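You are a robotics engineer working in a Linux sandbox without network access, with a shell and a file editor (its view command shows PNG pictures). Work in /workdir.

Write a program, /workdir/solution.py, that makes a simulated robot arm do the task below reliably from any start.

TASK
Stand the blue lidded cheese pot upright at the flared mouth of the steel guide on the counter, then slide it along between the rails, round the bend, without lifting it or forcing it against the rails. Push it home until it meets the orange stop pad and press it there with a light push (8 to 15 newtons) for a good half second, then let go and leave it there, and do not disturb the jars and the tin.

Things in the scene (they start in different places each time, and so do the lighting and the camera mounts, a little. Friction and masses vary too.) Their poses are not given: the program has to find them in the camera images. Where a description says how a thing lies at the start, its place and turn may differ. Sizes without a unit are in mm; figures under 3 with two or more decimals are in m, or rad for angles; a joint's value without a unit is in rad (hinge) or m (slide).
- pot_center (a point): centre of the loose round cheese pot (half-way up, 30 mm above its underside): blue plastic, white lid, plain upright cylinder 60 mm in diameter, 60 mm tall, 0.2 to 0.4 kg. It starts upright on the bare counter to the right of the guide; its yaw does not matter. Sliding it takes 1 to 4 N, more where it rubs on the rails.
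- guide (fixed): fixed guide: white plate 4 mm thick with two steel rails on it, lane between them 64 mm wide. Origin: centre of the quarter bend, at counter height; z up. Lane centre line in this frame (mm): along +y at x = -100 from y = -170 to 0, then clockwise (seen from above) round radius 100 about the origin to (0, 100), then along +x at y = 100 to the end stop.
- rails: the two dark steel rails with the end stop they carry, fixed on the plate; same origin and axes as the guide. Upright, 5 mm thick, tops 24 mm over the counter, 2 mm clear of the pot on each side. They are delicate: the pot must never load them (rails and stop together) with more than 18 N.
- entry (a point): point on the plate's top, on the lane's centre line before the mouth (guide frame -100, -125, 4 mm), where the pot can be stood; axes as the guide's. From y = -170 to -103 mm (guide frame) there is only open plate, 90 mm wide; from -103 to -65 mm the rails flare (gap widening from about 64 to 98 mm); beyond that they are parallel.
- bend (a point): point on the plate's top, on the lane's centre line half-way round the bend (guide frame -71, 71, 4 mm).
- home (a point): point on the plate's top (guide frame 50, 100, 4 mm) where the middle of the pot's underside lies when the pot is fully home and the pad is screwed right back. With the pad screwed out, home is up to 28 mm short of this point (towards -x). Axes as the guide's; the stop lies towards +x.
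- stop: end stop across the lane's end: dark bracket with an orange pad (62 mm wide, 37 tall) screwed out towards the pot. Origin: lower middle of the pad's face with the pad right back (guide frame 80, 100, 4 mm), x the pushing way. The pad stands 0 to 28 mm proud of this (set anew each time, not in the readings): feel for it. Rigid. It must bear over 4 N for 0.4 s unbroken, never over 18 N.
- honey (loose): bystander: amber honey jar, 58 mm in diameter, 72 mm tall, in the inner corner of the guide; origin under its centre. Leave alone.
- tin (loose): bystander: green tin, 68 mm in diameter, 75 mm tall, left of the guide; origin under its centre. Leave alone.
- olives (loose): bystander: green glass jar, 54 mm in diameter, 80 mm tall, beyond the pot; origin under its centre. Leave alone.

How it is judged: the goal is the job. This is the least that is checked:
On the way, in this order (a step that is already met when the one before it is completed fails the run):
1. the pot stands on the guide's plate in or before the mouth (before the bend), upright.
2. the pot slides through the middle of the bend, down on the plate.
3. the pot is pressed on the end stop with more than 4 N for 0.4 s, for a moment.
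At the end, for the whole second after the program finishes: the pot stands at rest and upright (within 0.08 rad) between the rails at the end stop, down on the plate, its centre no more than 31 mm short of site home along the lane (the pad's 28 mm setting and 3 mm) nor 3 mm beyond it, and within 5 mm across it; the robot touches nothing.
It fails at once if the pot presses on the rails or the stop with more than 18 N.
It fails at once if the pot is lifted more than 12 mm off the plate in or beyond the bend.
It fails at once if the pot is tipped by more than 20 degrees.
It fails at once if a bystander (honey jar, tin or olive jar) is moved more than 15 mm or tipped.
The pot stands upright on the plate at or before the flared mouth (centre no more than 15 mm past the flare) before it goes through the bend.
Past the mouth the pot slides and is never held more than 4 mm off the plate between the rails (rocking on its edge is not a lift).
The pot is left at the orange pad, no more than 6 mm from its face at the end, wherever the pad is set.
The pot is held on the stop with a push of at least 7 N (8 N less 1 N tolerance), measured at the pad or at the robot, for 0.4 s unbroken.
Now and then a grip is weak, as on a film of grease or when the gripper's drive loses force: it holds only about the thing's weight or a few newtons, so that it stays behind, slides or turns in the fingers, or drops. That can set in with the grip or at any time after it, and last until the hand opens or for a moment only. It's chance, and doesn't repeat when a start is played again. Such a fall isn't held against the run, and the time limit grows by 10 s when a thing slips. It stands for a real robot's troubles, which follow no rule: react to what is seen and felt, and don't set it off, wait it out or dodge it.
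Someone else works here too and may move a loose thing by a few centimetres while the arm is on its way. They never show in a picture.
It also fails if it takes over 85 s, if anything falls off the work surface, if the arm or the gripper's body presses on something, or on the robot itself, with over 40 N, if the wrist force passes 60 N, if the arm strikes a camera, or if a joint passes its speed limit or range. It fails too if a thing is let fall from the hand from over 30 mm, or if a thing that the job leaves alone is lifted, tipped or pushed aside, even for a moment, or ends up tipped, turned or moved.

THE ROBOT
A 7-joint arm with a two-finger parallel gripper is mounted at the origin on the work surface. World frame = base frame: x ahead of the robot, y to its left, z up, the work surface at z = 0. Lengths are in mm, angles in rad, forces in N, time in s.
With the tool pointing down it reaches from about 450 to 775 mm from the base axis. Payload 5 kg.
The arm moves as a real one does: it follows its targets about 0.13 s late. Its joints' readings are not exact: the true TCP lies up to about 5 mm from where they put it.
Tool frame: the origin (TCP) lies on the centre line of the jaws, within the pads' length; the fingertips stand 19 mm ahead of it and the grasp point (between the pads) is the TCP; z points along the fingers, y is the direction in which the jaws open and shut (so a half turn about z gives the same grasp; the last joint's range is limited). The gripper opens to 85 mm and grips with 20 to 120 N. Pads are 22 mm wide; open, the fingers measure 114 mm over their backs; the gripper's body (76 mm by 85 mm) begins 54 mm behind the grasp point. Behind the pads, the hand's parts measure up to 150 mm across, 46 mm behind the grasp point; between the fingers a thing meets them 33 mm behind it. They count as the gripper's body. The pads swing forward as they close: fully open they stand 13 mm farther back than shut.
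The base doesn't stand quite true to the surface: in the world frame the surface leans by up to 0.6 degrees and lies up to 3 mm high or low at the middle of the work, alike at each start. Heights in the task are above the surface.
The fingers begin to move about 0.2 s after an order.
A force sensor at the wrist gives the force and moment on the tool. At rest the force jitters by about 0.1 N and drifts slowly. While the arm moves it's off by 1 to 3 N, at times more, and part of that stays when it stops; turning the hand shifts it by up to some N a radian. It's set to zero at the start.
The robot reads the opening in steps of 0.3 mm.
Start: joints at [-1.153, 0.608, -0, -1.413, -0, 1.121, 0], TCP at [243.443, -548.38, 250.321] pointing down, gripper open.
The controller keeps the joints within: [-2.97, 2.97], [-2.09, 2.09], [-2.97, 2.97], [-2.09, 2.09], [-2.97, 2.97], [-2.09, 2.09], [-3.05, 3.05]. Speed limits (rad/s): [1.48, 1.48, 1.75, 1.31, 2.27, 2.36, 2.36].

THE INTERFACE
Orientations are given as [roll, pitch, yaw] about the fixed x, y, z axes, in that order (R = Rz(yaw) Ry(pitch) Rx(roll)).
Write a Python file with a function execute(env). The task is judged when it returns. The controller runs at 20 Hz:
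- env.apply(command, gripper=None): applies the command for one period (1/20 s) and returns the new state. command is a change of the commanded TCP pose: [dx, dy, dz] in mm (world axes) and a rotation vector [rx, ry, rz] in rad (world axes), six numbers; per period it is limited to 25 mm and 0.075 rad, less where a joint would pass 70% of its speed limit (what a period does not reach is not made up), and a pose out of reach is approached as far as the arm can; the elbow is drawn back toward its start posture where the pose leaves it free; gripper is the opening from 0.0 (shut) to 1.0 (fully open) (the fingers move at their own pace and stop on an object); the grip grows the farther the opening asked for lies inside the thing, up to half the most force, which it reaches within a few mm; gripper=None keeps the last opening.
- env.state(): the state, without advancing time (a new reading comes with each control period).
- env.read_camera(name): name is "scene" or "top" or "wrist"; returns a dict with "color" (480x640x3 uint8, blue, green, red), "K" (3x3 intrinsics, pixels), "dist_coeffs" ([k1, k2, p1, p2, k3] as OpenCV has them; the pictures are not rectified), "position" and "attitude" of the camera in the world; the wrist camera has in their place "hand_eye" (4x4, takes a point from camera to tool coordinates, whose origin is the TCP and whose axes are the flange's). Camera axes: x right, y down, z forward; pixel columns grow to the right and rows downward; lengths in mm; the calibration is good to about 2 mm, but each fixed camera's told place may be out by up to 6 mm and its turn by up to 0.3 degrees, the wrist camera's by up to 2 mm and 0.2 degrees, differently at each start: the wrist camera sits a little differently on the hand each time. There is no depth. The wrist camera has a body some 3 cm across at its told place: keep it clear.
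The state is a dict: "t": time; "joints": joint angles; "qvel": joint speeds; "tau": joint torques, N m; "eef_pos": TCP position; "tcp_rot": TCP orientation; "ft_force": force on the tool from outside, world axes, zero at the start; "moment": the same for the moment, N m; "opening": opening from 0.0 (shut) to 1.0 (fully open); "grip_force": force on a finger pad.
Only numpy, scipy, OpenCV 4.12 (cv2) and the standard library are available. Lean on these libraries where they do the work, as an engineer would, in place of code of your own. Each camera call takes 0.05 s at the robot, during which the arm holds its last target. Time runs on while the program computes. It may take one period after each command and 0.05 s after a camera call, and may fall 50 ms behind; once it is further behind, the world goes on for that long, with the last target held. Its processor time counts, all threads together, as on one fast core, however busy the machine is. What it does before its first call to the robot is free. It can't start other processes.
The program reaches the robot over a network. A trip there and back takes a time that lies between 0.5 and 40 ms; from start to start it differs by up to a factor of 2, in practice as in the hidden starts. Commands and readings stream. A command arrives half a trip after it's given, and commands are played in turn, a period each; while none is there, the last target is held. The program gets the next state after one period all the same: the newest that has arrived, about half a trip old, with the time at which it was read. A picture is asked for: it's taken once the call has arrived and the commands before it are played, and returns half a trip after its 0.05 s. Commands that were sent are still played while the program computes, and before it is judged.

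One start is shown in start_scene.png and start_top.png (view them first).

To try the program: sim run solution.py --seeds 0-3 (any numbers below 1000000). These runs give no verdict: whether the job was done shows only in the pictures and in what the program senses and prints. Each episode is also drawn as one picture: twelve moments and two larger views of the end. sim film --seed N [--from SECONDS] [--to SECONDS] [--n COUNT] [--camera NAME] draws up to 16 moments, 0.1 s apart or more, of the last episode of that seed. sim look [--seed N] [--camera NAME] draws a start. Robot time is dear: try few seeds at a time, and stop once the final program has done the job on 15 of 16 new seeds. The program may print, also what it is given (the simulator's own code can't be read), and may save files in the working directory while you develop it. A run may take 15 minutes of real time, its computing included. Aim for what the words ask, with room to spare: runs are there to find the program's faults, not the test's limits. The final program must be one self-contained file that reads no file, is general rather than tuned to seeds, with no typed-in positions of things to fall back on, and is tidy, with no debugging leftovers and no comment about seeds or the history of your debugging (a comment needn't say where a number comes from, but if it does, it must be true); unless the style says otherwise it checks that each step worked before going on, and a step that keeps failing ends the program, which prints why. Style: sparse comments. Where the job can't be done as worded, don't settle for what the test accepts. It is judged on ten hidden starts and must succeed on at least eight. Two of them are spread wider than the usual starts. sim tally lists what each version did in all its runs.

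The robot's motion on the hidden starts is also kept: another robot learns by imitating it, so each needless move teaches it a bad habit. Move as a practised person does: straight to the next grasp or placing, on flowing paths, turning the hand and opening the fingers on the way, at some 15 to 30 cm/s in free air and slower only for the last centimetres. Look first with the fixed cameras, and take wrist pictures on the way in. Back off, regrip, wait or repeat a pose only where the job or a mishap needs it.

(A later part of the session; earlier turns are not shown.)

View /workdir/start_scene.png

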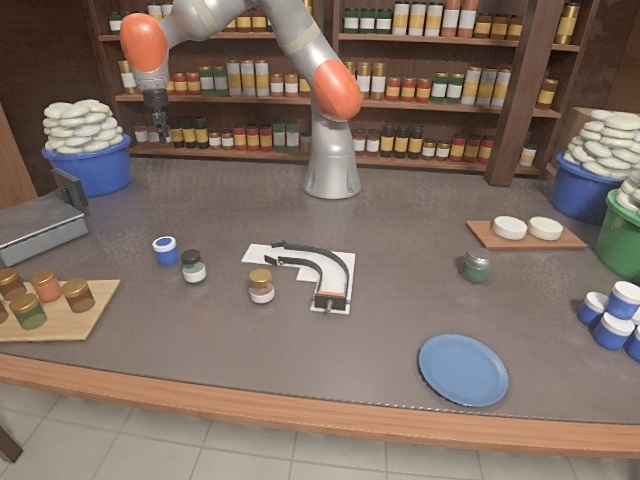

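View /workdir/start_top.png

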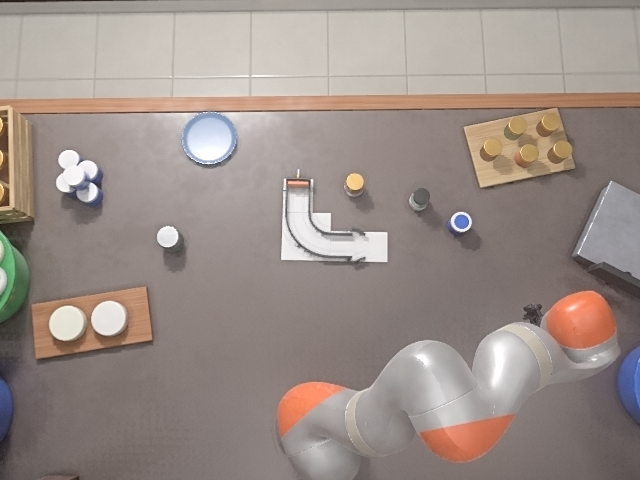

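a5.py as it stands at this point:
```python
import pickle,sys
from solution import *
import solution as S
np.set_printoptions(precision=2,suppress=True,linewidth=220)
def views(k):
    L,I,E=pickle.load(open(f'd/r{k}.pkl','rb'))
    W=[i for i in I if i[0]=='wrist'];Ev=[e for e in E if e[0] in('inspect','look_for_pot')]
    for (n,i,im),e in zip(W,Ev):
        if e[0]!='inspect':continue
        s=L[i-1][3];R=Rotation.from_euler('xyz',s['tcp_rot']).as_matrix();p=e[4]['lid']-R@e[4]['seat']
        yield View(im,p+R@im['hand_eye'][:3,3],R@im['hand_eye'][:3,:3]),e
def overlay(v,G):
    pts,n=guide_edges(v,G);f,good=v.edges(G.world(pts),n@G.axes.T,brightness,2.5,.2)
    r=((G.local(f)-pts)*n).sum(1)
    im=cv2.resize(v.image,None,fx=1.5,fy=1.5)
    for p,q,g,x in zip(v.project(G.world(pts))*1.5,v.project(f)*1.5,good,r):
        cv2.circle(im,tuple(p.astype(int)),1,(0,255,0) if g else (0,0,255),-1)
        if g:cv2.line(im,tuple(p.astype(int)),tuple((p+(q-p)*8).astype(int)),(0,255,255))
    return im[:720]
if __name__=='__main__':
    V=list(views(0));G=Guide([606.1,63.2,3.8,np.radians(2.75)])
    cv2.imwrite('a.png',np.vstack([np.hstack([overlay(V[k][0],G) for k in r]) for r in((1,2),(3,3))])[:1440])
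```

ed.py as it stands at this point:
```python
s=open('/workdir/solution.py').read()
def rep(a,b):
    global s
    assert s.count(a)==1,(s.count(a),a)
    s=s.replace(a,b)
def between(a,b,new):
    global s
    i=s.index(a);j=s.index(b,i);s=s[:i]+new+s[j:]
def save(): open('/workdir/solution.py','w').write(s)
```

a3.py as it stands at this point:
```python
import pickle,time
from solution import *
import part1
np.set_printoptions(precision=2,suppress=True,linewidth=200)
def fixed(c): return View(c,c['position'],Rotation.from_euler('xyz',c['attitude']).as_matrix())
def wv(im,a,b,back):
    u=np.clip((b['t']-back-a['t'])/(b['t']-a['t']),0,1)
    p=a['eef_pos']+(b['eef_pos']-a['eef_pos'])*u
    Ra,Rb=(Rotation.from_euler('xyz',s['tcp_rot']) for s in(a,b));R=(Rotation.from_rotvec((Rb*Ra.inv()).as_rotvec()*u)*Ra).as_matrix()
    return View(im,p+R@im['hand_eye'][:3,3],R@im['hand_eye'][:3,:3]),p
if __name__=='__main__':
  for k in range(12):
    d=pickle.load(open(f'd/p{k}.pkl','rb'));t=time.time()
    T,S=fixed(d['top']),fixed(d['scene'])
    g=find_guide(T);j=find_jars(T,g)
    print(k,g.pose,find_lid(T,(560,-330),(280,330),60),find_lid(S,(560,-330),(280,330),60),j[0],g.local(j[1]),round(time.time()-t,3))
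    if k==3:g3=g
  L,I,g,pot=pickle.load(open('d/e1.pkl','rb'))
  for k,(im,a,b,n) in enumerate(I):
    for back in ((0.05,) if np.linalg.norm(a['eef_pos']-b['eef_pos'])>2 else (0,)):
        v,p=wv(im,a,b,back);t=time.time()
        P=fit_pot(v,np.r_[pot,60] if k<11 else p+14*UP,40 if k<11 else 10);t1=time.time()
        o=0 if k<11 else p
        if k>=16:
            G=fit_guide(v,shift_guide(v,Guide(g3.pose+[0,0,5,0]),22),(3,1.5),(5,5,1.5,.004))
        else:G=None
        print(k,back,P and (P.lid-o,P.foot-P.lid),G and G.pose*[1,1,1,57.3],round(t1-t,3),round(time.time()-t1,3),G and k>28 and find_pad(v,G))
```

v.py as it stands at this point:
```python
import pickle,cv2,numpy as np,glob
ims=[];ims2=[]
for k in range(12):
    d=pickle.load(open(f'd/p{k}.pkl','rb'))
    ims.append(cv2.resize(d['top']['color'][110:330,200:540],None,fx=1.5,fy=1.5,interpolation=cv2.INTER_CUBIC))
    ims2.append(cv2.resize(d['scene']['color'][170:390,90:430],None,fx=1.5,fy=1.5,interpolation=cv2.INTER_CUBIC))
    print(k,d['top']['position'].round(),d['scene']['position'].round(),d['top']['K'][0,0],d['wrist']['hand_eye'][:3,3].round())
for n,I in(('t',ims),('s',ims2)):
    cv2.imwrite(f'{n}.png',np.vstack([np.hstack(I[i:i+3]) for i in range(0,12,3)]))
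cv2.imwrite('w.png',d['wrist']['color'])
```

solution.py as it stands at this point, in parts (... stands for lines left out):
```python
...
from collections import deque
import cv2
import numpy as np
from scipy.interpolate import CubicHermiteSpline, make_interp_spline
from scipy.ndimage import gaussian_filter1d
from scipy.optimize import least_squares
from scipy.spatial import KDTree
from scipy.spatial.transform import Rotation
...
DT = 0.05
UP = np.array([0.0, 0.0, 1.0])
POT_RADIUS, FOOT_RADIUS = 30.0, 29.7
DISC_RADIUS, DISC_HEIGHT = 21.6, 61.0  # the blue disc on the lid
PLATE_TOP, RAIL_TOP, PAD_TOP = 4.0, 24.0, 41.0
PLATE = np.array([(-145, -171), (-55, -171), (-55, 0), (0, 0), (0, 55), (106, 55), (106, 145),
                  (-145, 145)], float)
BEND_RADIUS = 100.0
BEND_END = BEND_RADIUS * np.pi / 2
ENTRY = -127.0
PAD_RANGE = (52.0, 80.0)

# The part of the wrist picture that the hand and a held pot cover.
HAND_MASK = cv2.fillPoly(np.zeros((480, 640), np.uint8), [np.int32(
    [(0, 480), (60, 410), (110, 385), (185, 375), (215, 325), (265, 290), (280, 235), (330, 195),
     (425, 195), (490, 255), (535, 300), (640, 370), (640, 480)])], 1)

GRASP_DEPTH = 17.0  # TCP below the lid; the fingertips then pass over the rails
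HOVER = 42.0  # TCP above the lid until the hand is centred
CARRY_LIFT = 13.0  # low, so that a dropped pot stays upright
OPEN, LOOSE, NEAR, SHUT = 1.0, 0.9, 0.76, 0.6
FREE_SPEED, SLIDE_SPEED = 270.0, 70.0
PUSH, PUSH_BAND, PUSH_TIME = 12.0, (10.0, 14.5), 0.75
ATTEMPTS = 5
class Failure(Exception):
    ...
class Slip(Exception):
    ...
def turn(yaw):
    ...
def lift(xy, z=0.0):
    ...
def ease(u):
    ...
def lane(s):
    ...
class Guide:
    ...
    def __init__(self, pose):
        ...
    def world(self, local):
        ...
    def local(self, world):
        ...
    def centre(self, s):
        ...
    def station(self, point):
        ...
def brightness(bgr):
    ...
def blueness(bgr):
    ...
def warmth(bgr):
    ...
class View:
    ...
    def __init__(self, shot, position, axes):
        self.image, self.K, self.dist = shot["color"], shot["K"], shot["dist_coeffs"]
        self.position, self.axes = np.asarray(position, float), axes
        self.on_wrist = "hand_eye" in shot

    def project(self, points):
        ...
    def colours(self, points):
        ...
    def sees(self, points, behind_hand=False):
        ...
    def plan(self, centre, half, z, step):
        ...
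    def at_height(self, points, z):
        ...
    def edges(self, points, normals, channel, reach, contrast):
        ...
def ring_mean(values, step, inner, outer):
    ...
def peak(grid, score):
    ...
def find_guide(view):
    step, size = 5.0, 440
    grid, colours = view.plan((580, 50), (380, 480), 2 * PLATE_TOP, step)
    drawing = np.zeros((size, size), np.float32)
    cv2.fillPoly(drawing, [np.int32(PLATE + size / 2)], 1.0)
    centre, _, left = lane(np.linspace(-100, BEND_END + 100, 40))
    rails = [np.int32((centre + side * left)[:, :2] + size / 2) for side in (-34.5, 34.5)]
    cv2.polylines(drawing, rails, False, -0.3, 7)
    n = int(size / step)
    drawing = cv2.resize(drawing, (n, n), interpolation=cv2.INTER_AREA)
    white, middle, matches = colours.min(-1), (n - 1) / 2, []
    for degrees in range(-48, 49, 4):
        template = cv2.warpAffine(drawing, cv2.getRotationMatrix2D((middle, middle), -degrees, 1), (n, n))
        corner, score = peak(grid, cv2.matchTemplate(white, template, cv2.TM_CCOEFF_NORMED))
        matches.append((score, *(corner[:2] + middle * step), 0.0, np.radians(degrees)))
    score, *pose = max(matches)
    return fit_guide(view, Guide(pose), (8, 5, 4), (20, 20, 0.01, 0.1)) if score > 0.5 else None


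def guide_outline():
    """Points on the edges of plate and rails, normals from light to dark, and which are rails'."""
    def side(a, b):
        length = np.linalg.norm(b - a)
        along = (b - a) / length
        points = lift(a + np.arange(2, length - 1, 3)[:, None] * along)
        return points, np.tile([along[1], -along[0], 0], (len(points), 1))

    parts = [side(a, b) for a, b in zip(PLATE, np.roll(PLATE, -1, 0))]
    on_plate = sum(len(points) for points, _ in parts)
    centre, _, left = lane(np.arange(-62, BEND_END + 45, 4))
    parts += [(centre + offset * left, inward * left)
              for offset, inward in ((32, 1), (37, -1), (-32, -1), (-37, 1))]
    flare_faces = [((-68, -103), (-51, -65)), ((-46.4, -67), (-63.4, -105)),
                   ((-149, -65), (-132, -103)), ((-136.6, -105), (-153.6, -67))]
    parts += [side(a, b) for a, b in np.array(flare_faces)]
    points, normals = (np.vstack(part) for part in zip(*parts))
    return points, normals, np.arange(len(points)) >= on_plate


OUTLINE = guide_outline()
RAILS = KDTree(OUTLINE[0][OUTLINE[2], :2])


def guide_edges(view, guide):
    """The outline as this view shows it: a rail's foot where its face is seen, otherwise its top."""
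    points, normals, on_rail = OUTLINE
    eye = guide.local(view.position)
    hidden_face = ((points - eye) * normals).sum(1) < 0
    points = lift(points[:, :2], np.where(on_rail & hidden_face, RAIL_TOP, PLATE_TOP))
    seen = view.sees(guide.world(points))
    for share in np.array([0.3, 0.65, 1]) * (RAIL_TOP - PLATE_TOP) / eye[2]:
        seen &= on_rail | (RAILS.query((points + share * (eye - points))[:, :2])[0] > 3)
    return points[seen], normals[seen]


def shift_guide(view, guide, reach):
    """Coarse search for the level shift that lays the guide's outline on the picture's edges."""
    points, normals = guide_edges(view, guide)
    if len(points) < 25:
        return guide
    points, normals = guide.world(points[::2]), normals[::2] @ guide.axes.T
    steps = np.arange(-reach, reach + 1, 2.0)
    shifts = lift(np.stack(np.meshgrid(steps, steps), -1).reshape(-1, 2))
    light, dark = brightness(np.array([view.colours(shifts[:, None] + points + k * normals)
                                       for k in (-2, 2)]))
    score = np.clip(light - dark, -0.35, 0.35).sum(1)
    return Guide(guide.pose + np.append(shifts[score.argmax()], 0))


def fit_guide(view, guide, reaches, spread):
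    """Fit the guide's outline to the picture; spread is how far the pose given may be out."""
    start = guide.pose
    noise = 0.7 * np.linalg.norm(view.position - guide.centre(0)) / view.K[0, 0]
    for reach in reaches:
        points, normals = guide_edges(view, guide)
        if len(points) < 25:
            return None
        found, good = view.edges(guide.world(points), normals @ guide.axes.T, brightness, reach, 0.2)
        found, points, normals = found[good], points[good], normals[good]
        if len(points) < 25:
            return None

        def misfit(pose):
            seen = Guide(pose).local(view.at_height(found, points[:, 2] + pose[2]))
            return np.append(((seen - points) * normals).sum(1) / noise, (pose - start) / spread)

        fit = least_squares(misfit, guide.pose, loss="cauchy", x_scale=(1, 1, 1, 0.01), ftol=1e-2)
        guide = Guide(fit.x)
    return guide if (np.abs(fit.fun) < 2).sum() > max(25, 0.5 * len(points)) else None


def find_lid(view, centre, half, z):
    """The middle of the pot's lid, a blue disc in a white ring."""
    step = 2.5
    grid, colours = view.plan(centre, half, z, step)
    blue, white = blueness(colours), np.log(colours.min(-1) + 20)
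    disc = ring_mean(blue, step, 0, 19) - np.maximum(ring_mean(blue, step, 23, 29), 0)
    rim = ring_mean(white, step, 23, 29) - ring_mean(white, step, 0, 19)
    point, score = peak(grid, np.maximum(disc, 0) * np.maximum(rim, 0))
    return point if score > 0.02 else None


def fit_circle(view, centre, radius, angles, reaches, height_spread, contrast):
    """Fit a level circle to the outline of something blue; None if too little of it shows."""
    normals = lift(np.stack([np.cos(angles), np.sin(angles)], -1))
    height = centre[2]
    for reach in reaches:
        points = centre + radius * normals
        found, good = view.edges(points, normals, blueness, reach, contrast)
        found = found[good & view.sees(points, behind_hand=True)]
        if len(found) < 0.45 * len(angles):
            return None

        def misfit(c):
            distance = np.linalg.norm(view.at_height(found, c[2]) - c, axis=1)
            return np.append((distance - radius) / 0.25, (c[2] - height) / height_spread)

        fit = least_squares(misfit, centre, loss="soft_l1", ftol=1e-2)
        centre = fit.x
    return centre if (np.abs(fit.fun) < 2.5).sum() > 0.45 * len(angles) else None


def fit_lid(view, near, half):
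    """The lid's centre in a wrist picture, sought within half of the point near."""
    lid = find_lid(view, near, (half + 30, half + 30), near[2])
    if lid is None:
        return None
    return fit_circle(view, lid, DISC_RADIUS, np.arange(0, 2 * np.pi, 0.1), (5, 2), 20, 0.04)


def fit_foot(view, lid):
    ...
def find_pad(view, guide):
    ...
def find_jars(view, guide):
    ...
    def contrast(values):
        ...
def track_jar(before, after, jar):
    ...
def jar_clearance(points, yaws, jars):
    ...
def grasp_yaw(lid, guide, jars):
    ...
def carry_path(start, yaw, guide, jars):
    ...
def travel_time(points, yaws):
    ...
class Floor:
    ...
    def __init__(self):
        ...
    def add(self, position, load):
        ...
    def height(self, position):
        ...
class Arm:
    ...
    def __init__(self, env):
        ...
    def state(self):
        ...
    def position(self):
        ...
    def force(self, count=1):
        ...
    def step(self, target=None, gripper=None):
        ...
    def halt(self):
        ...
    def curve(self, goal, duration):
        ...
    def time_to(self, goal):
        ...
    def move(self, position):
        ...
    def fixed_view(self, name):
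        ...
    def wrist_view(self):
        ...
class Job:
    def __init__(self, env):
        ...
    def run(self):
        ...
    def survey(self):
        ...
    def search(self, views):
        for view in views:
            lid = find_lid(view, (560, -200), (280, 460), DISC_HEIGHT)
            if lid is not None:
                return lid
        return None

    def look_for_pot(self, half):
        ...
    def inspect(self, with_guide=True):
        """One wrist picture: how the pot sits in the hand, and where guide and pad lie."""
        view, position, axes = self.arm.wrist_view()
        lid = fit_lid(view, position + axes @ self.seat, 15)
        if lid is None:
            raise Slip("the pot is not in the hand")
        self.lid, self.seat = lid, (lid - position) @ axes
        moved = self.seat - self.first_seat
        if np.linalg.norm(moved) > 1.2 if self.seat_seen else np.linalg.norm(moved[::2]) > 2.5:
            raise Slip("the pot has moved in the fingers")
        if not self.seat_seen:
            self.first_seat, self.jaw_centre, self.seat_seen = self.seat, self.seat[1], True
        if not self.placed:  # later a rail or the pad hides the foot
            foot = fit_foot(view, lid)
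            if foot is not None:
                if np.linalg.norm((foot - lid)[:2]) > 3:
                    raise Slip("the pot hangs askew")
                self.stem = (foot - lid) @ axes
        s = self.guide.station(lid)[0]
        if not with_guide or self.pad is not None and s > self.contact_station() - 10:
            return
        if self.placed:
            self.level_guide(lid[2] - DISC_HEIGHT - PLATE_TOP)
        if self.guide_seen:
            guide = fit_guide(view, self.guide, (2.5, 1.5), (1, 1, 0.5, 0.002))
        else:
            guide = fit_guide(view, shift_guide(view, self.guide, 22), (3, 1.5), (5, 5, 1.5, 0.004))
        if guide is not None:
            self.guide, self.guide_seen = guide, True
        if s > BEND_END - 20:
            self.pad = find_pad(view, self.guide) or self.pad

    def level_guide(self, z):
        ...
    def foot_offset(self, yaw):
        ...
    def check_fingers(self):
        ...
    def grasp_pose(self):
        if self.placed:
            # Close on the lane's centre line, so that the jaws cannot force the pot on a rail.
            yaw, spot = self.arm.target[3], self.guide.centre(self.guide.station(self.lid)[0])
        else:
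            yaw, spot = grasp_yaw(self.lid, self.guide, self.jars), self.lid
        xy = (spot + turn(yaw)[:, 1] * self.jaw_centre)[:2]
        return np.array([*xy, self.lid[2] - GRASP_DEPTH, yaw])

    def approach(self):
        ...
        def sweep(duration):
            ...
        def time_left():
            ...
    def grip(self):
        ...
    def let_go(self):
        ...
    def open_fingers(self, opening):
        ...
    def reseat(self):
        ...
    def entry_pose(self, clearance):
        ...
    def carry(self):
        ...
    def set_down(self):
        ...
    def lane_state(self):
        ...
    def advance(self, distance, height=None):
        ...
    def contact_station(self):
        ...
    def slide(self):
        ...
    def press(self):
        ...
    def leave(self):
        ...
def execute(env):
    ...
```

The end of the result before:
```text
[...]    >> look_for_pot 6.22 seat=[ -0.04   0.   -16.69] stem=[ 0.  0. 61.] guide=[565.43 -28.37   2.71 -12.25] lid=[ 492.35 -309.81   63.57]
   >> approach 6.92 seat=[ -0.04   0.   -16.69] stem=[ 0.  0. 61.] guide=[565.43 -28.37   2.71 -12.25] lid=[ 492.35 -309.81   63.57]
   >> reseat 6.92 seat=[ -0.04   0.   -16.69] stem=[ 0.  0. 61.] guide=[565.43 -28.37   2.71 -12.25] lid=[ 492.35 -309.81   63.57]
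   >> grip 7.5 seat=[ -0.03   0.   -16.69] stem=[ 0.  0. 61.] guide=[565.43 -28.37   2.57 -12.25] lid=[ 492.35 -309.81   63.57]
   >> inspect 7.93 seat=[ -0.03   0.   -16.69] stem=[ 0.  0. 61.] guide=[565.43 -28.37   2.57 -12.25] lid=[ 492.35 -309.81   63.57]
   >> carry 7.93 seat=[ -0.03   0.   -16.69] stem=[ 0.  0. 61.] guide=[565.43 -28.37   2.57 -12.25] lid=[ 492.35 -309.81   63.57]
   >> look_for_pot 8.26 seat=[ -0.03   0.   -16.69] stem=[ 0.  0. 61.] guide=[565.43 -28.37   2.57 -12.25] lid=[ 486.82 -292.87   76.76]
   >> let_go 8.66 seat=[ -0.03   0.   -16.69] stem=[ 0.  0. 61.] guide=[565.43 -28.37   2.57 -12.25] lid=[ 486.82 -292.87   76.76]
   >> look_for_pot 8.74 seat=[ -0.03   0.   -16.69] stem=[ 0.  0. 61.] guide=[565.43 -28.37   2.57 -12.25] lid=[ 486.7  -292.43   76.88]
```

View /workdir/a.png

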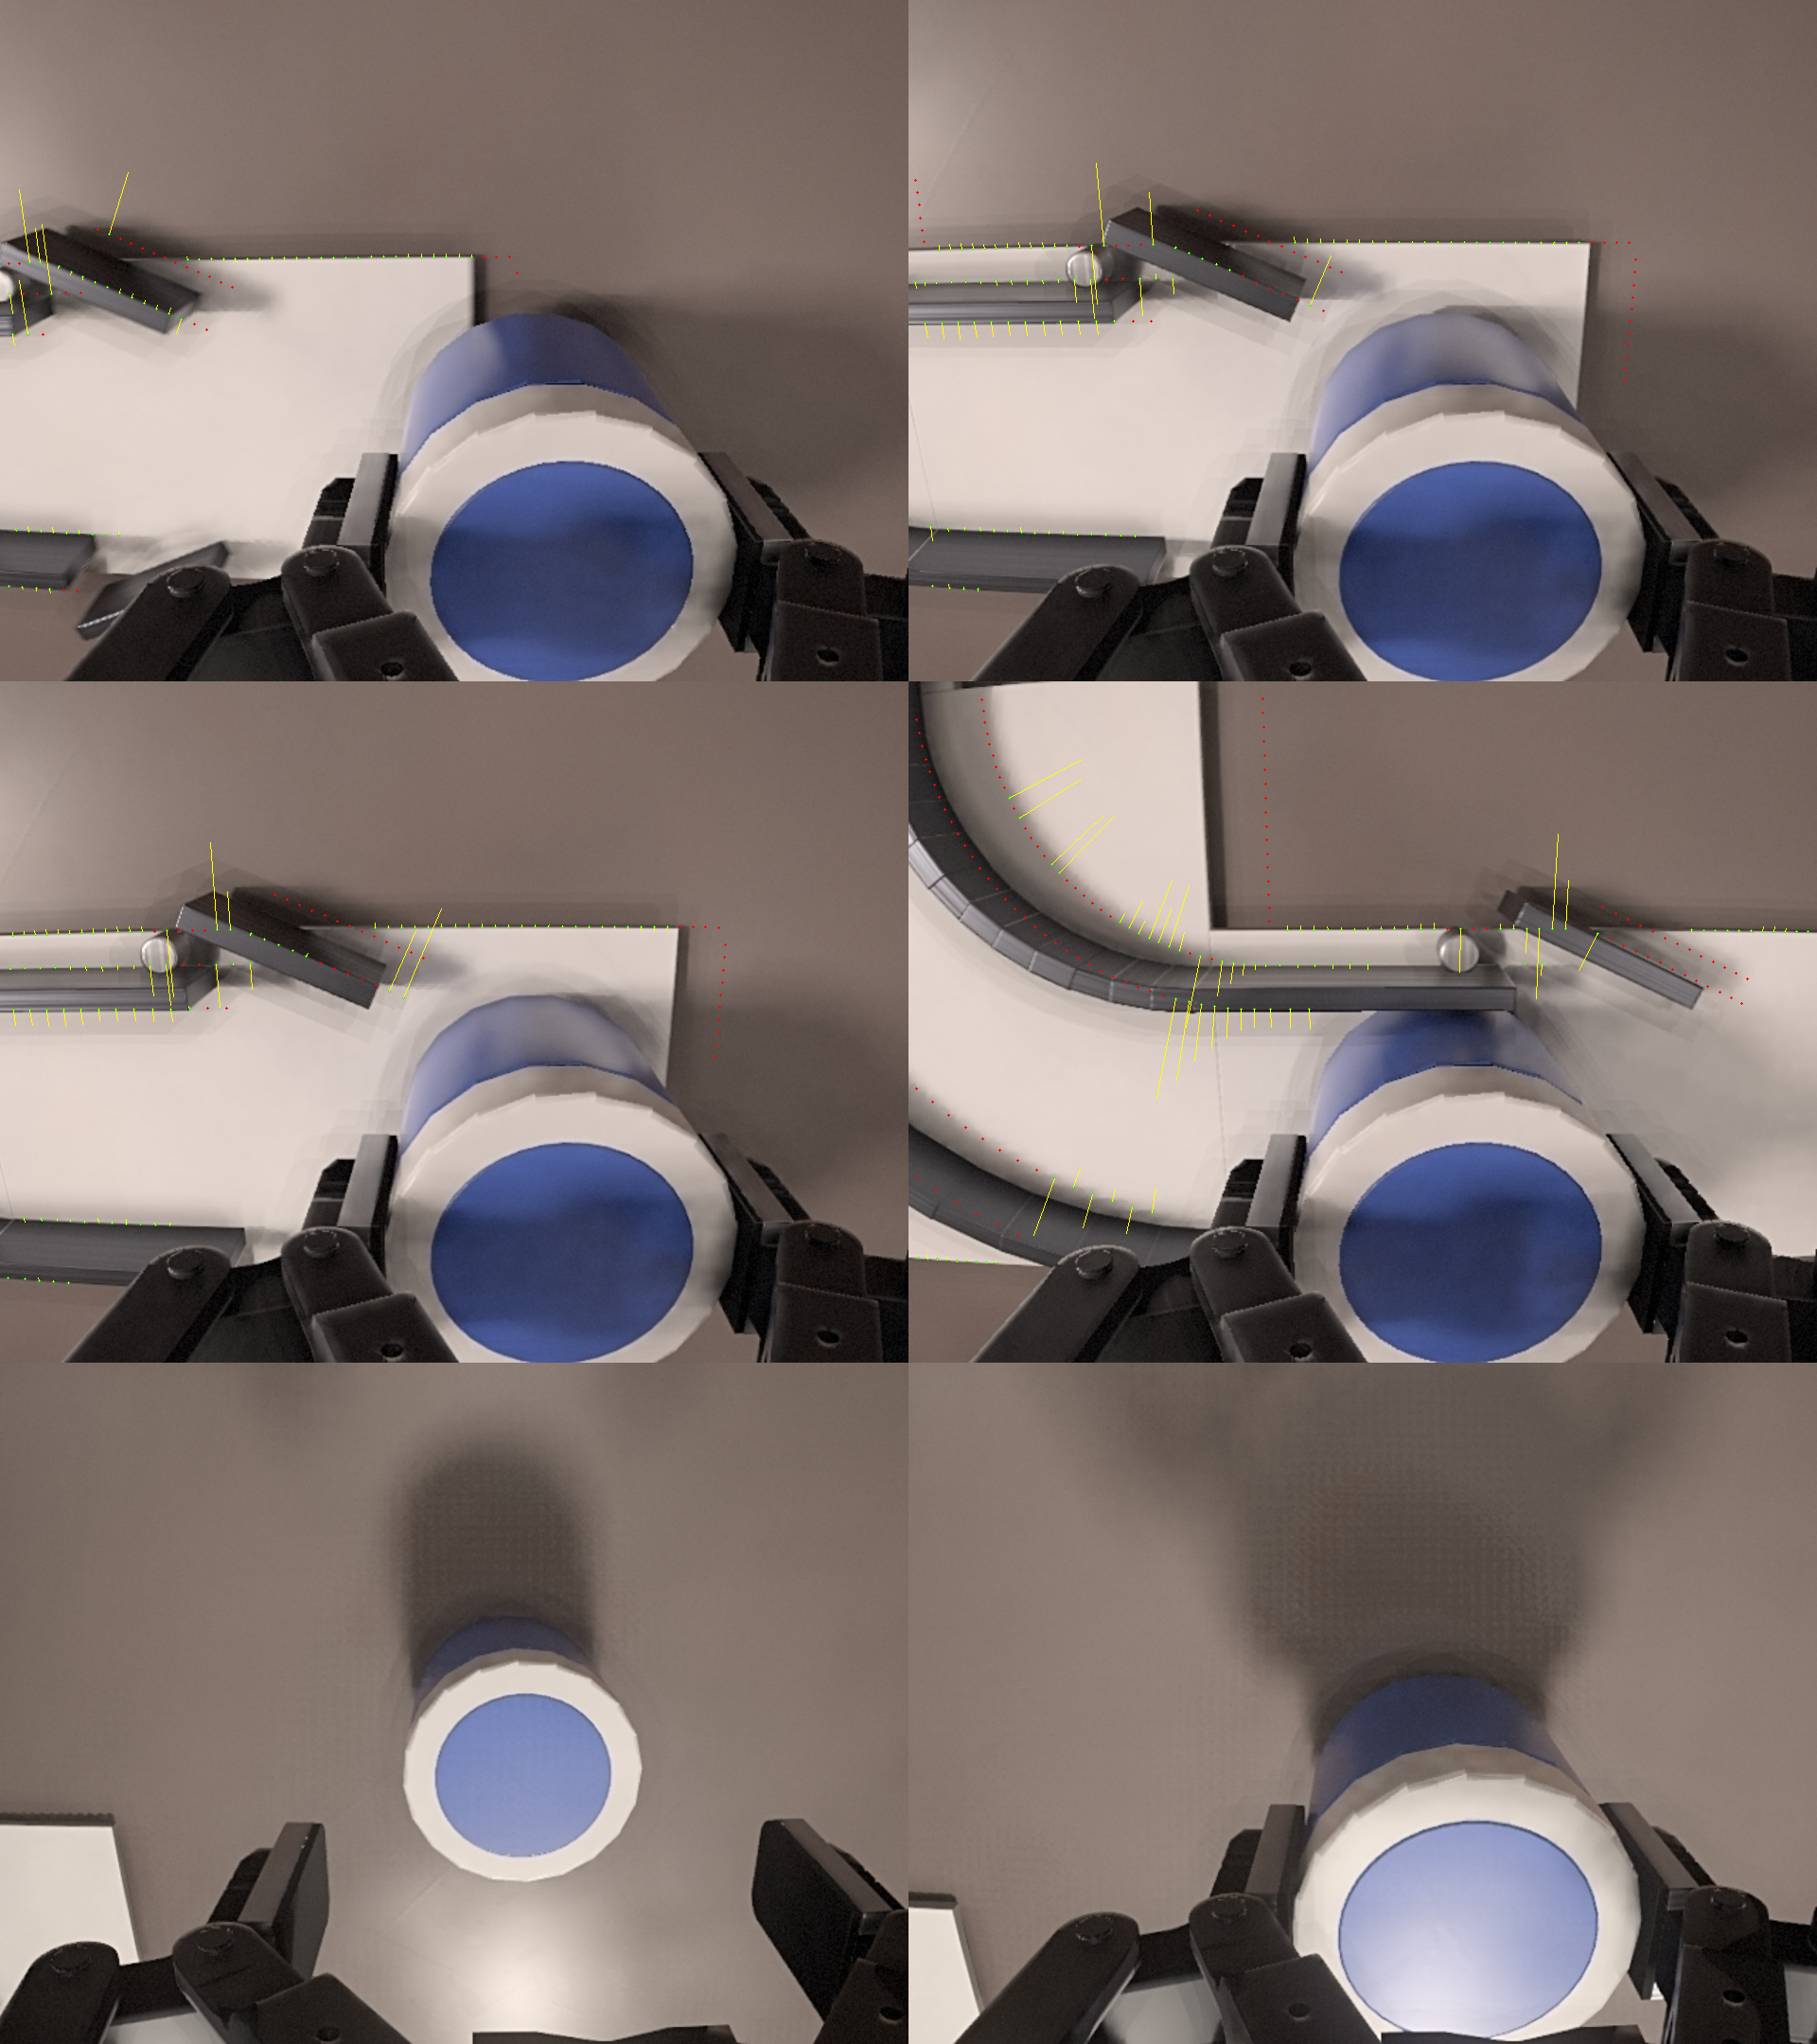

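```bash
cd /workdir; cat > a8.py <<'E'
from a5 import *
V=list(views(2));v=V[1][0];G=Guide(V[0][1][4]['guide'])
points, normals = guide_edges(v, G);print(len(points))
points, normals = G.world(points[::2]), normals[::2] @ G.axes.T
steps = np.arange(-22, 23, 2.0)
shifts = lift(np.stack(np.meshgrid(steps, steps), -1).reshape(-1, 2))
light, dark = brightness(np.array([v.colours(shifts[:, None] + points + k * normals) for k in (-2, 2)]))
print(np.clip(light - dark, -0.35, 0.35).sum(1).reshape(23,23)[4:17,5:14].round(1),steps[4:17],steps[5:14])
V=list(views(3));v,e=V[0];print(e[4]['lid'])
im=v.image[300:,250:550].astype(np.float32);b=blueness(im)
print(b[100,40:70].round(2));print(b[150:180,130].round(2));print(im[140,60:85,2]);print(b[140,60:85])
cv2.imwrite('a.png',cv2.resize(np.vstack([im,np.repeat(np.clip(128+b*500,0,255)[...,None],3,2)]).astype(np.uint8),None,fx=3,fy=3))
E
python3 a8.py
```

View /workdir/a.png

```text
75
[[ 0.1 -0.1  1.2  7.3  7.5  0.9 -1.1 -1.9 -0.7]
 [ 0.2 -0.9  0.8  8.2  7.9  0.3 -1.1 -1.9 -1.3]
 [ 0.4  0.  -0.3  7.5  8.8  1.9 -0.4 -1.7 -1.2]
 [ 0.8 -0.3  0.1  5.   9.1  8.4  0.2 -0.3 -1.1]
 [-0.7 -0.7  0.1 -0.2  9.   9.1  1.5 -0.2 -1.4]
 [-1.  -1.4 -0.4 -0.2  7.2  9.4  2.4 -0.3 -1.2]
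 [-0.  -0.5 -0.7 -0.2  7.9  8.8  1.5  1.9 -0.5]
 [-0.4 -0.7 -2.  -0.9  6.8  7.3  4.9  2.3  1.1]
 [ 0.1 -1.1 -1.4 -0.5  3.1  7.5  7.4  2.9  1.8]
 [-0.1 -1.  -0.1 -0.2  0.   8.   7.7  1.1  1.7]
 [ 0.  -0.5 -1.7 -0.4 -0.9  8.2  7.  -0.7  0.9]
 [ 2.1 -1.2 -1.8 -1.8 -0.7  7.   7.2 -0.8 -1.3]
 [ 1.9  0.6 -1.8 -2.3 -0.3  6.4  7.3  3.1 -1. ]] [-14. -12. -10.  -8.  -6.  -4.  -2.   0.   2.   4.   6.   8.  10.] [-12. -10.  -8.  -6.  -4.  -2.   0.   2.   4.]
[ 495.84 -326.61   63.71]
[-0.05 -0.05 -0.04 -0.04 -0.04 -0.04 -0.04 -0.04 -0.04 -0.03 -0.02 -0.    0.03  0.12  0.11  0.1   0.1   0.1   0.09  0.09  0.09  0.09  0.09  0.09  0.09  0.08  0.08  0.08  0.08  0.08]
[0.02 0.02 0.02 0.02 0.02 0.02 0.01 0.01 0.01 0.01 0.01 0.01 0.01 0.01 0.01 0.01 0.01 0.01 0.01 0.01 0.01 0.01 0.04 0.04 0.03 0.03 0.03 0.02 0.02 0.03]
[234. 234. 208. 117. 142. 179. 184. 185. 186. 184. 184. 187. 190. 191. 193. 192. 192. 195. 197. 199. 201. 201. 202. 203. 207.]
[-0.02 -0.    0.02  0.06  0.07  0.06  0.07  0.06  0.06  0.06  0.06  0.06  0.05  0.05  0.05  0.05  0.05  0.05  0.05  0.04  0.05  0.04  0.04  0.04  0.04]
```

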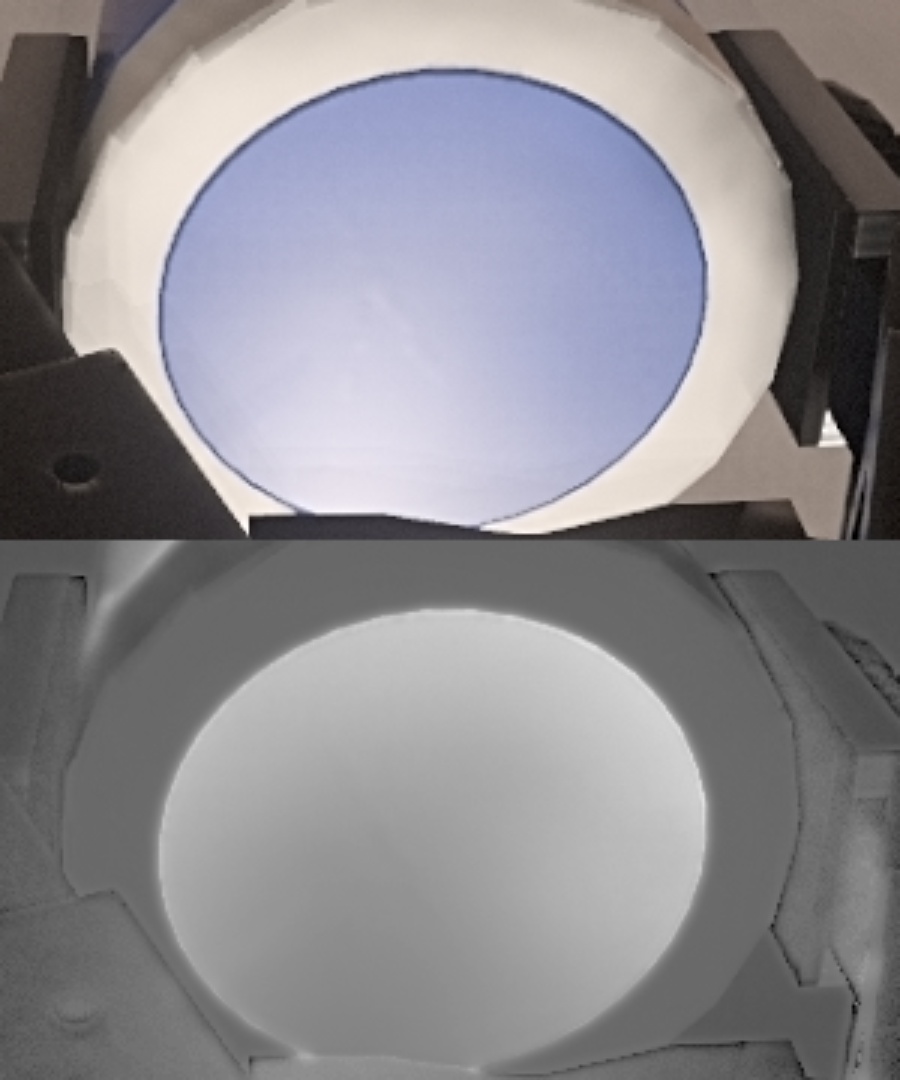

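```bash
cd /workdir; cat > a8.py <<'E'
from a5 import *
V=list(views(2));v=V[1][0];G=Guide(V[0][1][4]['guide'])
points, normals = guide_edges(v, G);print(len(points),G.pose,G.local(v.position))
points, normals = G.world(points), normals @ G.axes.T
o=[]
for sh in((-2.6,2.5,0),(-2,-4,0)):
    im=cv2.resize(v.image,None,fx=1.5,fy=1.5)
    for k,c in((-2,(0,200,0)),(2,(0,0,255))):
        for p in v.project(points+sh+k*normals)*1.5: cv2.circle(im,tuple(p.astype(int)),1,c,-1)
    o.append(im)
cv2.imwrite('a.png',np.hstack(o))
E
python3 a8.py
```

View /workdir/a.png

```text
75 [596.82  -7.99   3.07  -0.21] [ -25.62 -164.51  179.95]
```

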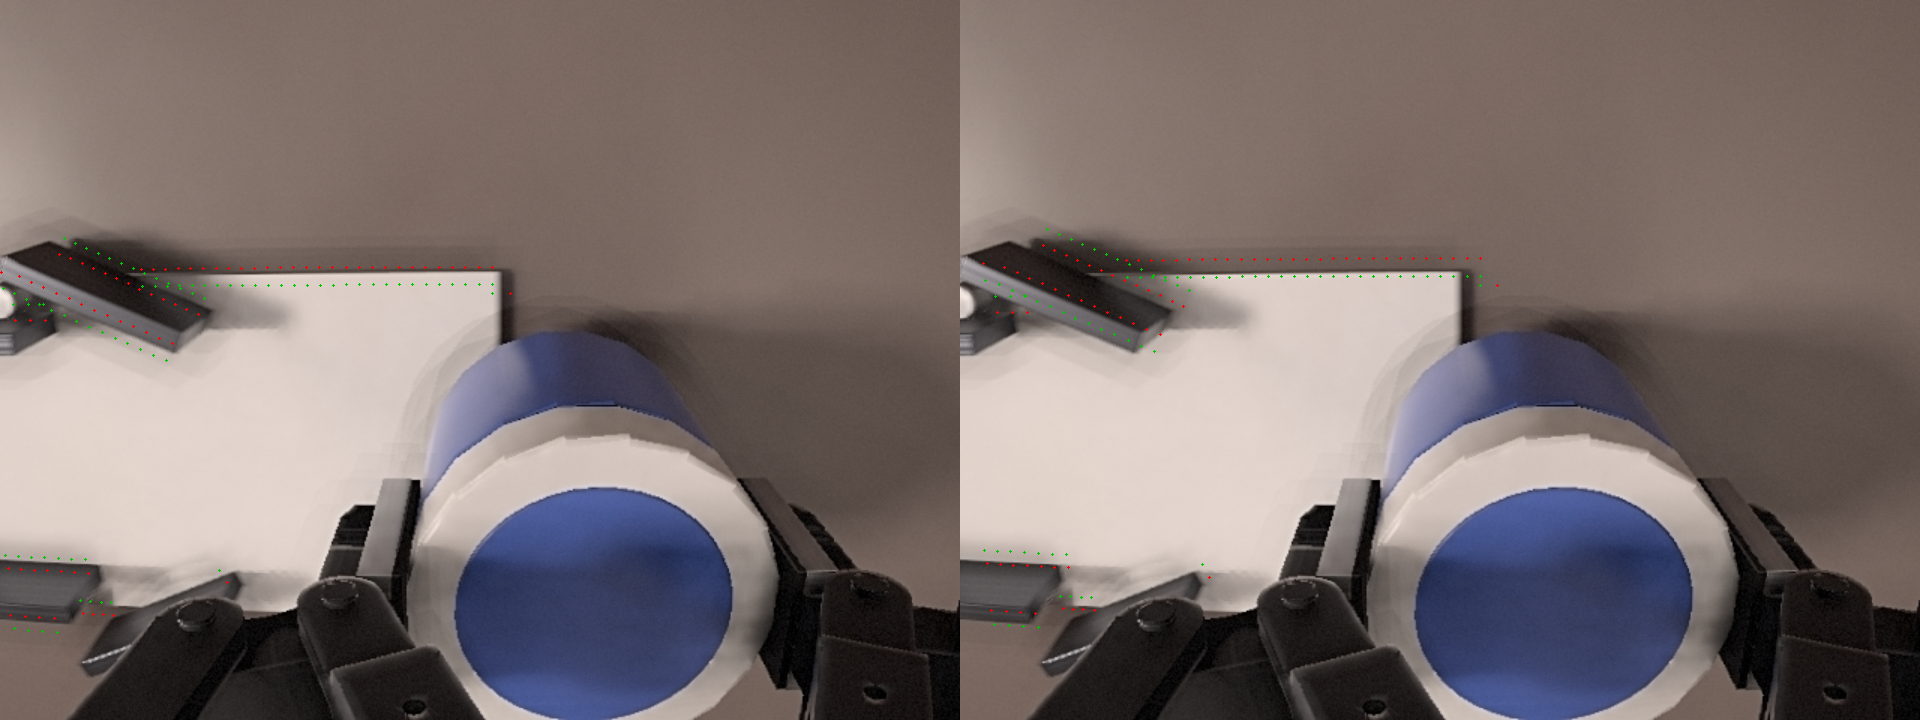

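```bash
cd /workdir; python3 - <<'E'
from ed import *
between('# The part of the wrist picture','GRASP_DEPTH =','''# The part of the wrist picture that the closed fingers cover.
HAND_MASK = cv2.fillPoly(np.zeros((480, 640), np.uint8), [np.int32(
    [(25, 480), (85, 395), (125, 385), (185, 378), (215, 325), (242, 307), (520, 305), (565, 335),
     (640, 375), (640, 480)])], 1)

''')
rep('''        self.on_wrist = "hand_eye" in shot
''','''        self.covered = np.zeros(self.image.shape[:2], np.uint8)

    def cover_hand(self, lid):
        """Mask the fingers and the pot between them."""
        angles = np.arange(0, 2 * np.pi, 0.2)
        rim = lid + (POT_RADIUS + 2.5) * lift(np.stack([np.cos(angles), np.sin(angles)], -1))
        hull = cv2.convexHull(np.int32(self.project(np.vstack([rim, rim - DISC_HEIGHT * UP]))))
        self.covered = cv2.fillConvexPoly(HAND_MASK.copy(), hull, 1)
''')
between('    def sees(','    def plan(','''    def sees(self, points):
        pixels = self.project(points)
        seen = ((pixels > 5) & (pixels < np.array(self.image.shape[1::-1]) - 6)).all(-1)
        columns, rows = pixels[seen].astype(int).T
        seen[seen] = self.covered[rows, columns] == 0
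        return seen

''')
rep('view.sees(points, behind_hand=True)','view.sees(points)')
between('def shift_guide','def fit_guide','''def shift_guide(view, guide):
    """Coarse search for the level shift that lays a drawing of the guide on a wrist picture."""
    step, half, reach = 1.5, 126, 24
    eye = guide.local(view.position)
    middle = eye[:2] - (55, 15)
    steps = np.arange(-half, half, step)
    grid = guide.world(lift(np.stack(np.meshgrid(steps, steps), -1) + middle, PLATE_TOP))
    grey, seen = view.colours(grid).mean(-1), view.sees(grid)

    def pixels(xy):
        return np.int32(np.rint((xy - middle + half + reach) / step))

    drawing = np.full((int(2 * (half + reach) / step),) * 2, 0.5, np.float32)
    cv2.fillPoly(drawing, [pixels(PLATE)], 1.0)
    for z in np.linspace(PLATE_TOP, RAIL_TOP, 5):
        scale = (eye[2] - PLATE_TOP) / (eye[2] - z)
        cv2.fillPoly(drawing, [pixels(eye[:2] + scale * (rail - eye[:2])) for rail in RAIL_SHAPES], 0.3)
    score = cv2.matchTemplate(drawing, grey, cv2.TM_CCOEFF_NORMED, mask=seen.astype(np.float32))
    _, best, _, corner = cv2.minMaxLoc(np.nan_to_num(score, posinf=0))
    shift = lift(reach - step * np.array(corner))
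    return Guide([*guide.world(shift), guide.yaw]) if best > 0.6 else None


''')
between('def guide_outline','def guide_edges','''def rail_shapes():
    """The two rails and their flares as polygons, clockwise."""
    centre, _, left = lane(np.concatenate([[-65], np.linspace(0, BEND_END, 11), [BEND_END + 90]]))
    rails = [np.vstack([centre + a * left, (centre + b * left)[::-1]])[:, :2] for a, b in ((37, 32), (-32, -37))]
    flare = np.array([(-68, -103), (-51, -65), (-46.4, -67), (-63.4, -105)])
    return [*rails, flare, flare[::-1] * (-1, 1) - (2 * BEND_RADIUS, 0)]


def outline(polygons):
    """Points along the polygons' sides, and the normals to their right."""
    points, normals = [], []
    for polygon in polygons:
        for a, b in zip(polygon, np.roll(polygon, -1, 0)):
            length = np.linalg.norm(b - a)
            along = (b - a) / length
            for t in np.arange(2, length - 1, 3):
                points.append(a + t * along)
                normals.append((along[1], -along[0]))
    return lift(points), lift(normals)


RAIL_SHAPES = rail_shapes()
RAIL_EDGES, PLATE_EDGES = outline(RAIL_SHAPES), outline([PLATE])
RAILS = KDTree(RAIL_EDGES[0][:, :2])


''')
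between('def guide_edges','def shift_guide','''def guide_edges(view, guide):
    """The guide's outline as this view shows it, in the guide frame, with normals from light to dark."""
    eye = guide.local(view.position)
    rails, into_rails = RAIL_EDGES
    face_seen = ((rails - eye) * into_rails).sum(1) > 0
    rails = lift(rails[:, :2], np.where(face_seen, PLATE_TOP, RAIL_TOP))
    plate, off_plate = PLATE_EDGES[0] + PLATE_TOP * UP, PLATE_EDGES[1]
    sight = plate + np.array([0.3, 0.65, 1])[:, None, None] * (RAIL_TOP - PLATE_TOP) / eye[2] * (eye - plate)
    clear = (RAILS.query(sight[..., :2], distance_upper_bound=4)[0] > 3).all(0)
    points, normals = np.vstack([rails, plate[clear]]), np.vstack([into_rails, off_plate[clear]])
    seen = view.sees(guide.world(points))
    return points[seen], normals[seen]


''')
rep('''def fit_guide(view, guide, reaches, spread):
    """Fit the guide's outline to the picture; spread is how far the pose given may be out."""
''','''def fit_guide(view, guide, reaches, spread, firmness=0):
    """Fit the guide's outline to the picture; None if it does not fit.

    spread is how far the pose given may be out, and firmness the number of edge points that must
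    pin the result in its weakest direction.
    """
''')
rep('''    return guide if (np.abs(fit.fun) < 2).sum() > max(25, 0.5 * len(points)) else None
''','''    agreeing = normals[np.abs(fit.fun[:-4]) < 2, :2]
    if len(agreeing) < max(25, 0.55 * len(points)) or np.linalg.eigvalsh(agreeing.T @ agreeing)[0] < firmness:
        return None
    return guide
''')
rep('''    centre, _, left = lane(np.linspace(-100, BEND_END + 100, 40))
    rails = [np.int32((centre + side * left)[:, :2] + size / 2) for side in (-34.5, 34.5)]
    cv2.polylines(drawing, rails, False, -0.3, 7)
''','''    cv2.fillPoly(drawing, [np.int32(rail + size / 2) for rail in RAIL_SHAPES], -0.4)
''')
between('    disc = ring_mean(blue','def fit_circle','''    disc = ring_mean(blue, step, 0, 19) - ring_mean(blue, step, 23, 29)
    rim = ring_mean(white, step, 23, 29) - ring_mean(white, step, 0, 19)
    point, score = peak(grid, np.maximum(disc, 0) * np.maximum(rim + 0.4, 0))
    return point if score > least else None


''')
rep('def find_lid(view, centre, half, z):','def find_lid(view, centre, half, z, least):')
rep('(half + 30, half + 30), near[2])','(half + 30, half + 30), near[2], 0.004)')
rep('(280, 460), DISC_HEIGHT)','(280, 460), DISC_HEIGHT, 0.08)')
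rep('(5, 2), 20, 0.04)','(5, 2), 20, 0.025)')
rep('''    lid = find_lid(view, near, (half + 30, half + 30), near[2], 0.004)
    if lid is None:
        return None
    return fit_circle(view, lid, DISC_RADIUS, np.arange(0, 2 * np.pi, 0.1), (5, 2), 20, 0.025)
''','''    for guess in (find_lid(view, near, (half + 30, half + 30), near[2], 0.004), near):
        if guess is not None:
            lid = fit_circle(view, guess, DISC_RADIUS, np.arange(0, 2 * np.pi, 0.1), (5, 2), 20, 0.025)
            if lid is not None:
                return lid
    return None
''')
between('        if self.placed:\n            self.level_guide','        if s > BEND_END - 20','''        view.cover_hand(lid)
        if self.placed:
            self.level_guide(lid[2] - DISC_HEIGHT - PLATE_TOP)
            self.guide = fit_guide(view, self.guide, (2.5, 1.5), (0.7, 0.7, 0.3, 0.002)) or self.guide
        else:
            rough = shift_guide(view, self.guide)
            guide = rough and fit_guide(view, rough, (3, 1.5), (2, 2, 1, 0.004), firmness=4)
            if guide:
                self.guide, self.guide_seen = guide, True
''')
save()
E
cat > a9.py <<'E'
from a5 import *
from a3 import wv,fixed
import time
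rng=np.random.default_rng(0)
def test(v,lid,G0):
    v.cover_hand(lid);o=[];t=time.time()
    for k in range(6):
        G=Guide(G0.pose+rng.uniform(-1,1,4)*[14,14,2,.007]);r=shift_guide(v,G);g=r and fit_guide(v,r,(3,1.5),(2,2,1,.004),4)
        o.append(('R' if not r else 'F%s'%(r.pose-G0.pose)[:2].round()) if not g else (g.pose-G0.pose)[:3].round(1))
    print(G0.local(lid)[:2].round(),*o,round((time.time()-t)/6,3))
if __name__=='__main__':
    L,I,g,pot=pickle.load(open('d/e1.pkl','rb'))
    G0=Guide([606.1,63.2,3.8,np.radians(2.75)])
    for i in I[15:26]:
        v,p=wv(*i[:3],.05);test(v,p+[3,0,19.5],G0)
    for v,e in list(views(2))[1:6]: test(v,e[4]['lid'],Guide([593.8,-7.5,2,np.radians(-11.45)]))
    for v,e in list(views(3)): print(fit_lid(v,e[4]['lid']+[3,2,2],15))
    for k in range(12):
        d=pickle.load(open(f'd/p{k}.pkl','rb'));T,Sc=fixed(d['top']),fixed(d['scene']);g=find_guide(T);g2=find_guide(Sc)
        print(g.pose,g2 and g2.pose,[find_lid(v,(560,-200),(280,460),61,.08) for v in(T,Sc)])
E
python3 a9.py
```

```text
[-112. -339.] R R R R R R 0.032
[-109. -297.] [-1.1  0.2  0.7] R R [-0.7 -0.   0.7] R R 0.036
[-106. -251.] [-0.1 -0.2  0.4] [-0.2 -0.1  0.3] [-0.2 -0.1  0.3] [-0.3 -0.   0.3] [-0.4  0.   0.3] [-0.4  0.   0.3] 0.056
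[-104. -208.] [-0.3 -0.1  0.1] [-0.3 -0.1  0.2] [-0.4  0.   0.1] [-0.4  0.   0.2] [-0.4 -0.   0.1] [-0.4  0.   0.1] 0.054
[-102. -174.] [-0.2 -0.2  0.2] [-0.2 -0.2  0.2] [-0.2 -0.2  0.1] [-0.1 -0.2  0.2] [-0.2 -0.2  0.2] [-0.1 -0.2  0.2] 0.053
[-101. -154.] [-0.1 -0.2  0.2] [-0.  -0.2  0.3] [-0.1 -0.1  0.2] [-0.1 -0.2  0.1] [-0.  -0.2  0.2] [-0.  -0.2  0.3] 0.052
[-101. -151.] [-0.1  0.1  0. ] [-0.1  0.1  0.1] [-0.1  0.1  0. ] [-0.1  0.1  0.2] [-0.1  0.1  0.1] [-0.1  0.1  0. ] 0.054
[-101. -151.] [-0. -0.  0.] [ 0.1 -0.   0.2] [ 0.  -0.   0.1] [-0. -0.  0.] [-0.  -0.   0.1] [-0.  -0.   0.1] 0.056
[-101. -166.] [-0.  -0.   0.4] [-0.1 -0.   0.3] [-0.  -0.   0.4] [-0.  -0.   0.4] [-0.1 -0.   0.3] [-0.1 -0.   0.3] 0.055
[-101. -136.] [-0.2  0.1 -0.1] [-0.1  0.1 -0.1] [-0.1  0.  -0. ] [-0.1  0.  -0.1] [-0.2  0.1 -0.1] [-0.2  0.1 -0.1] 0.06
[-101.  -87.] [-0.2  0.2 -0.3] [-0.2  0.2 -0.4] [-0.2  0.2 -0.3] [-0.2  0.2 -0.3] [-0.2  0.2 -0.4] [-0.2  0.2 -0.4] 0.062
[ -96. -181.] [0.7 2.6 0.4] [0.6 2.7 0.3] [0.7 2.7 0.4] [0.7 2.7 0.4] [0.7 2.7 0.5] [0.4 2.8 0.1] 0.059
[-100. -135.] [0.2 1.3 0. ] [ 0.1  1.3 -0. ] [0.2 1.3 0. ] [ 0.1  1.3 -0. ] [ 0.1  1.3 -0. ] [ 0.2  1.3 -0. ] 0.059
[-100. -137.] [0.1 1.2 0. ] [ 0.1  1.2 -0. ] [0.1 1.2 0. ] [ 0.1  1.2 -0. ] [0.1 1.2 0. ] [ 0.1  1.2 -0. ] 0.057
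[-100.  -51.] [-0.1  1.5  0.6] [-0.6 -6.   5.1] [-0.1  1.5  0.6] [0.1 2.  0.4] [-0.1  1.4  0.7] [-0.1  1.4  0.7] 0.059
[-98.  11.] [0.1 1.6 1.5] [0.1 1.6 1.5] [0.1 1.6 1.5] [0.1 1.6 1.4] [0.1 1.6 1.5] [0.1 1.6 1.5] 0.061
[ 496.24 -326.6    63.83]
[ 492.69 -309.79   63.63]
[ 488.95 -293.19   63.46]
[ 485.36 -276.48   63.3 ]
[ 484.42 -264.05   52.9 ]
[544.94 -17.31   0.    -0.25] [536.75 -17.66   0.    -0.24] [array([ 512.5, -227.5,   61. ]), array([ 505., -230.,   61.])]
[596.77  -7.84   0.    -0.21] [586.46  -7.15   0.    -0.2 ] [array([ 432.5, -477.5,   61. ]), array([ 427.5, -475. ,   61. ])]
[565.4  -28.21  -0.    -0.21] None [array([ 485., -325.,   61.]), array([ 477.5, -332.5,   61. ])]
[602.68  52.71   0.     0.04] [604.43  59.41  -0.     0.04] [array([ 517.5, -372.5,   61. ]), array([ 520., -365.,   61.])]
[490.77 207.05  -0.     0.22] None [array([ 547.5, -305. ,   61. ]), array([ 560., -315.,   61.])]
[524.88  25.82  -0.    -0.11] [521.37  23.5    0.    -0.11] [array([ 372.5, -362.5,   61. ]), array([ 370., -370.,   61.])]
[535.28  -4.04  -0.    -0.06] None [array([ 530. , -437.5,   61. ]), array([ 525., -440.,   61.])]
[588.29  77.    -0.    -0.13] [580.17  81.34   0.    -0.14] [array([ 532.5, -302.5,   61. ]), array([ 522.5, -297.5,   61. ])]
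[589.57  72.12   0.     0.14] None [array([ 417.5, -392.5,   61. ]), None]
[631.9    8.8    0.     0.14] None [array([ 647.5, -270. ,   61. ]), array([ 635. , -272.5,   61. ])]
[561.07  51.69  -0.    -0.18] [566.24  50.7   -0.    -0.18] [array([ 422.5, -385. ,   61. ]), array([ 430., -385.,   61.])]
[523.15 -48.24  -0.    -0.23] [ 744.99 -187.1     0.     -0.68] [array([ 480. , -492.5,   61. ]), array([ 572.5, -442.5,   61. ])]
```

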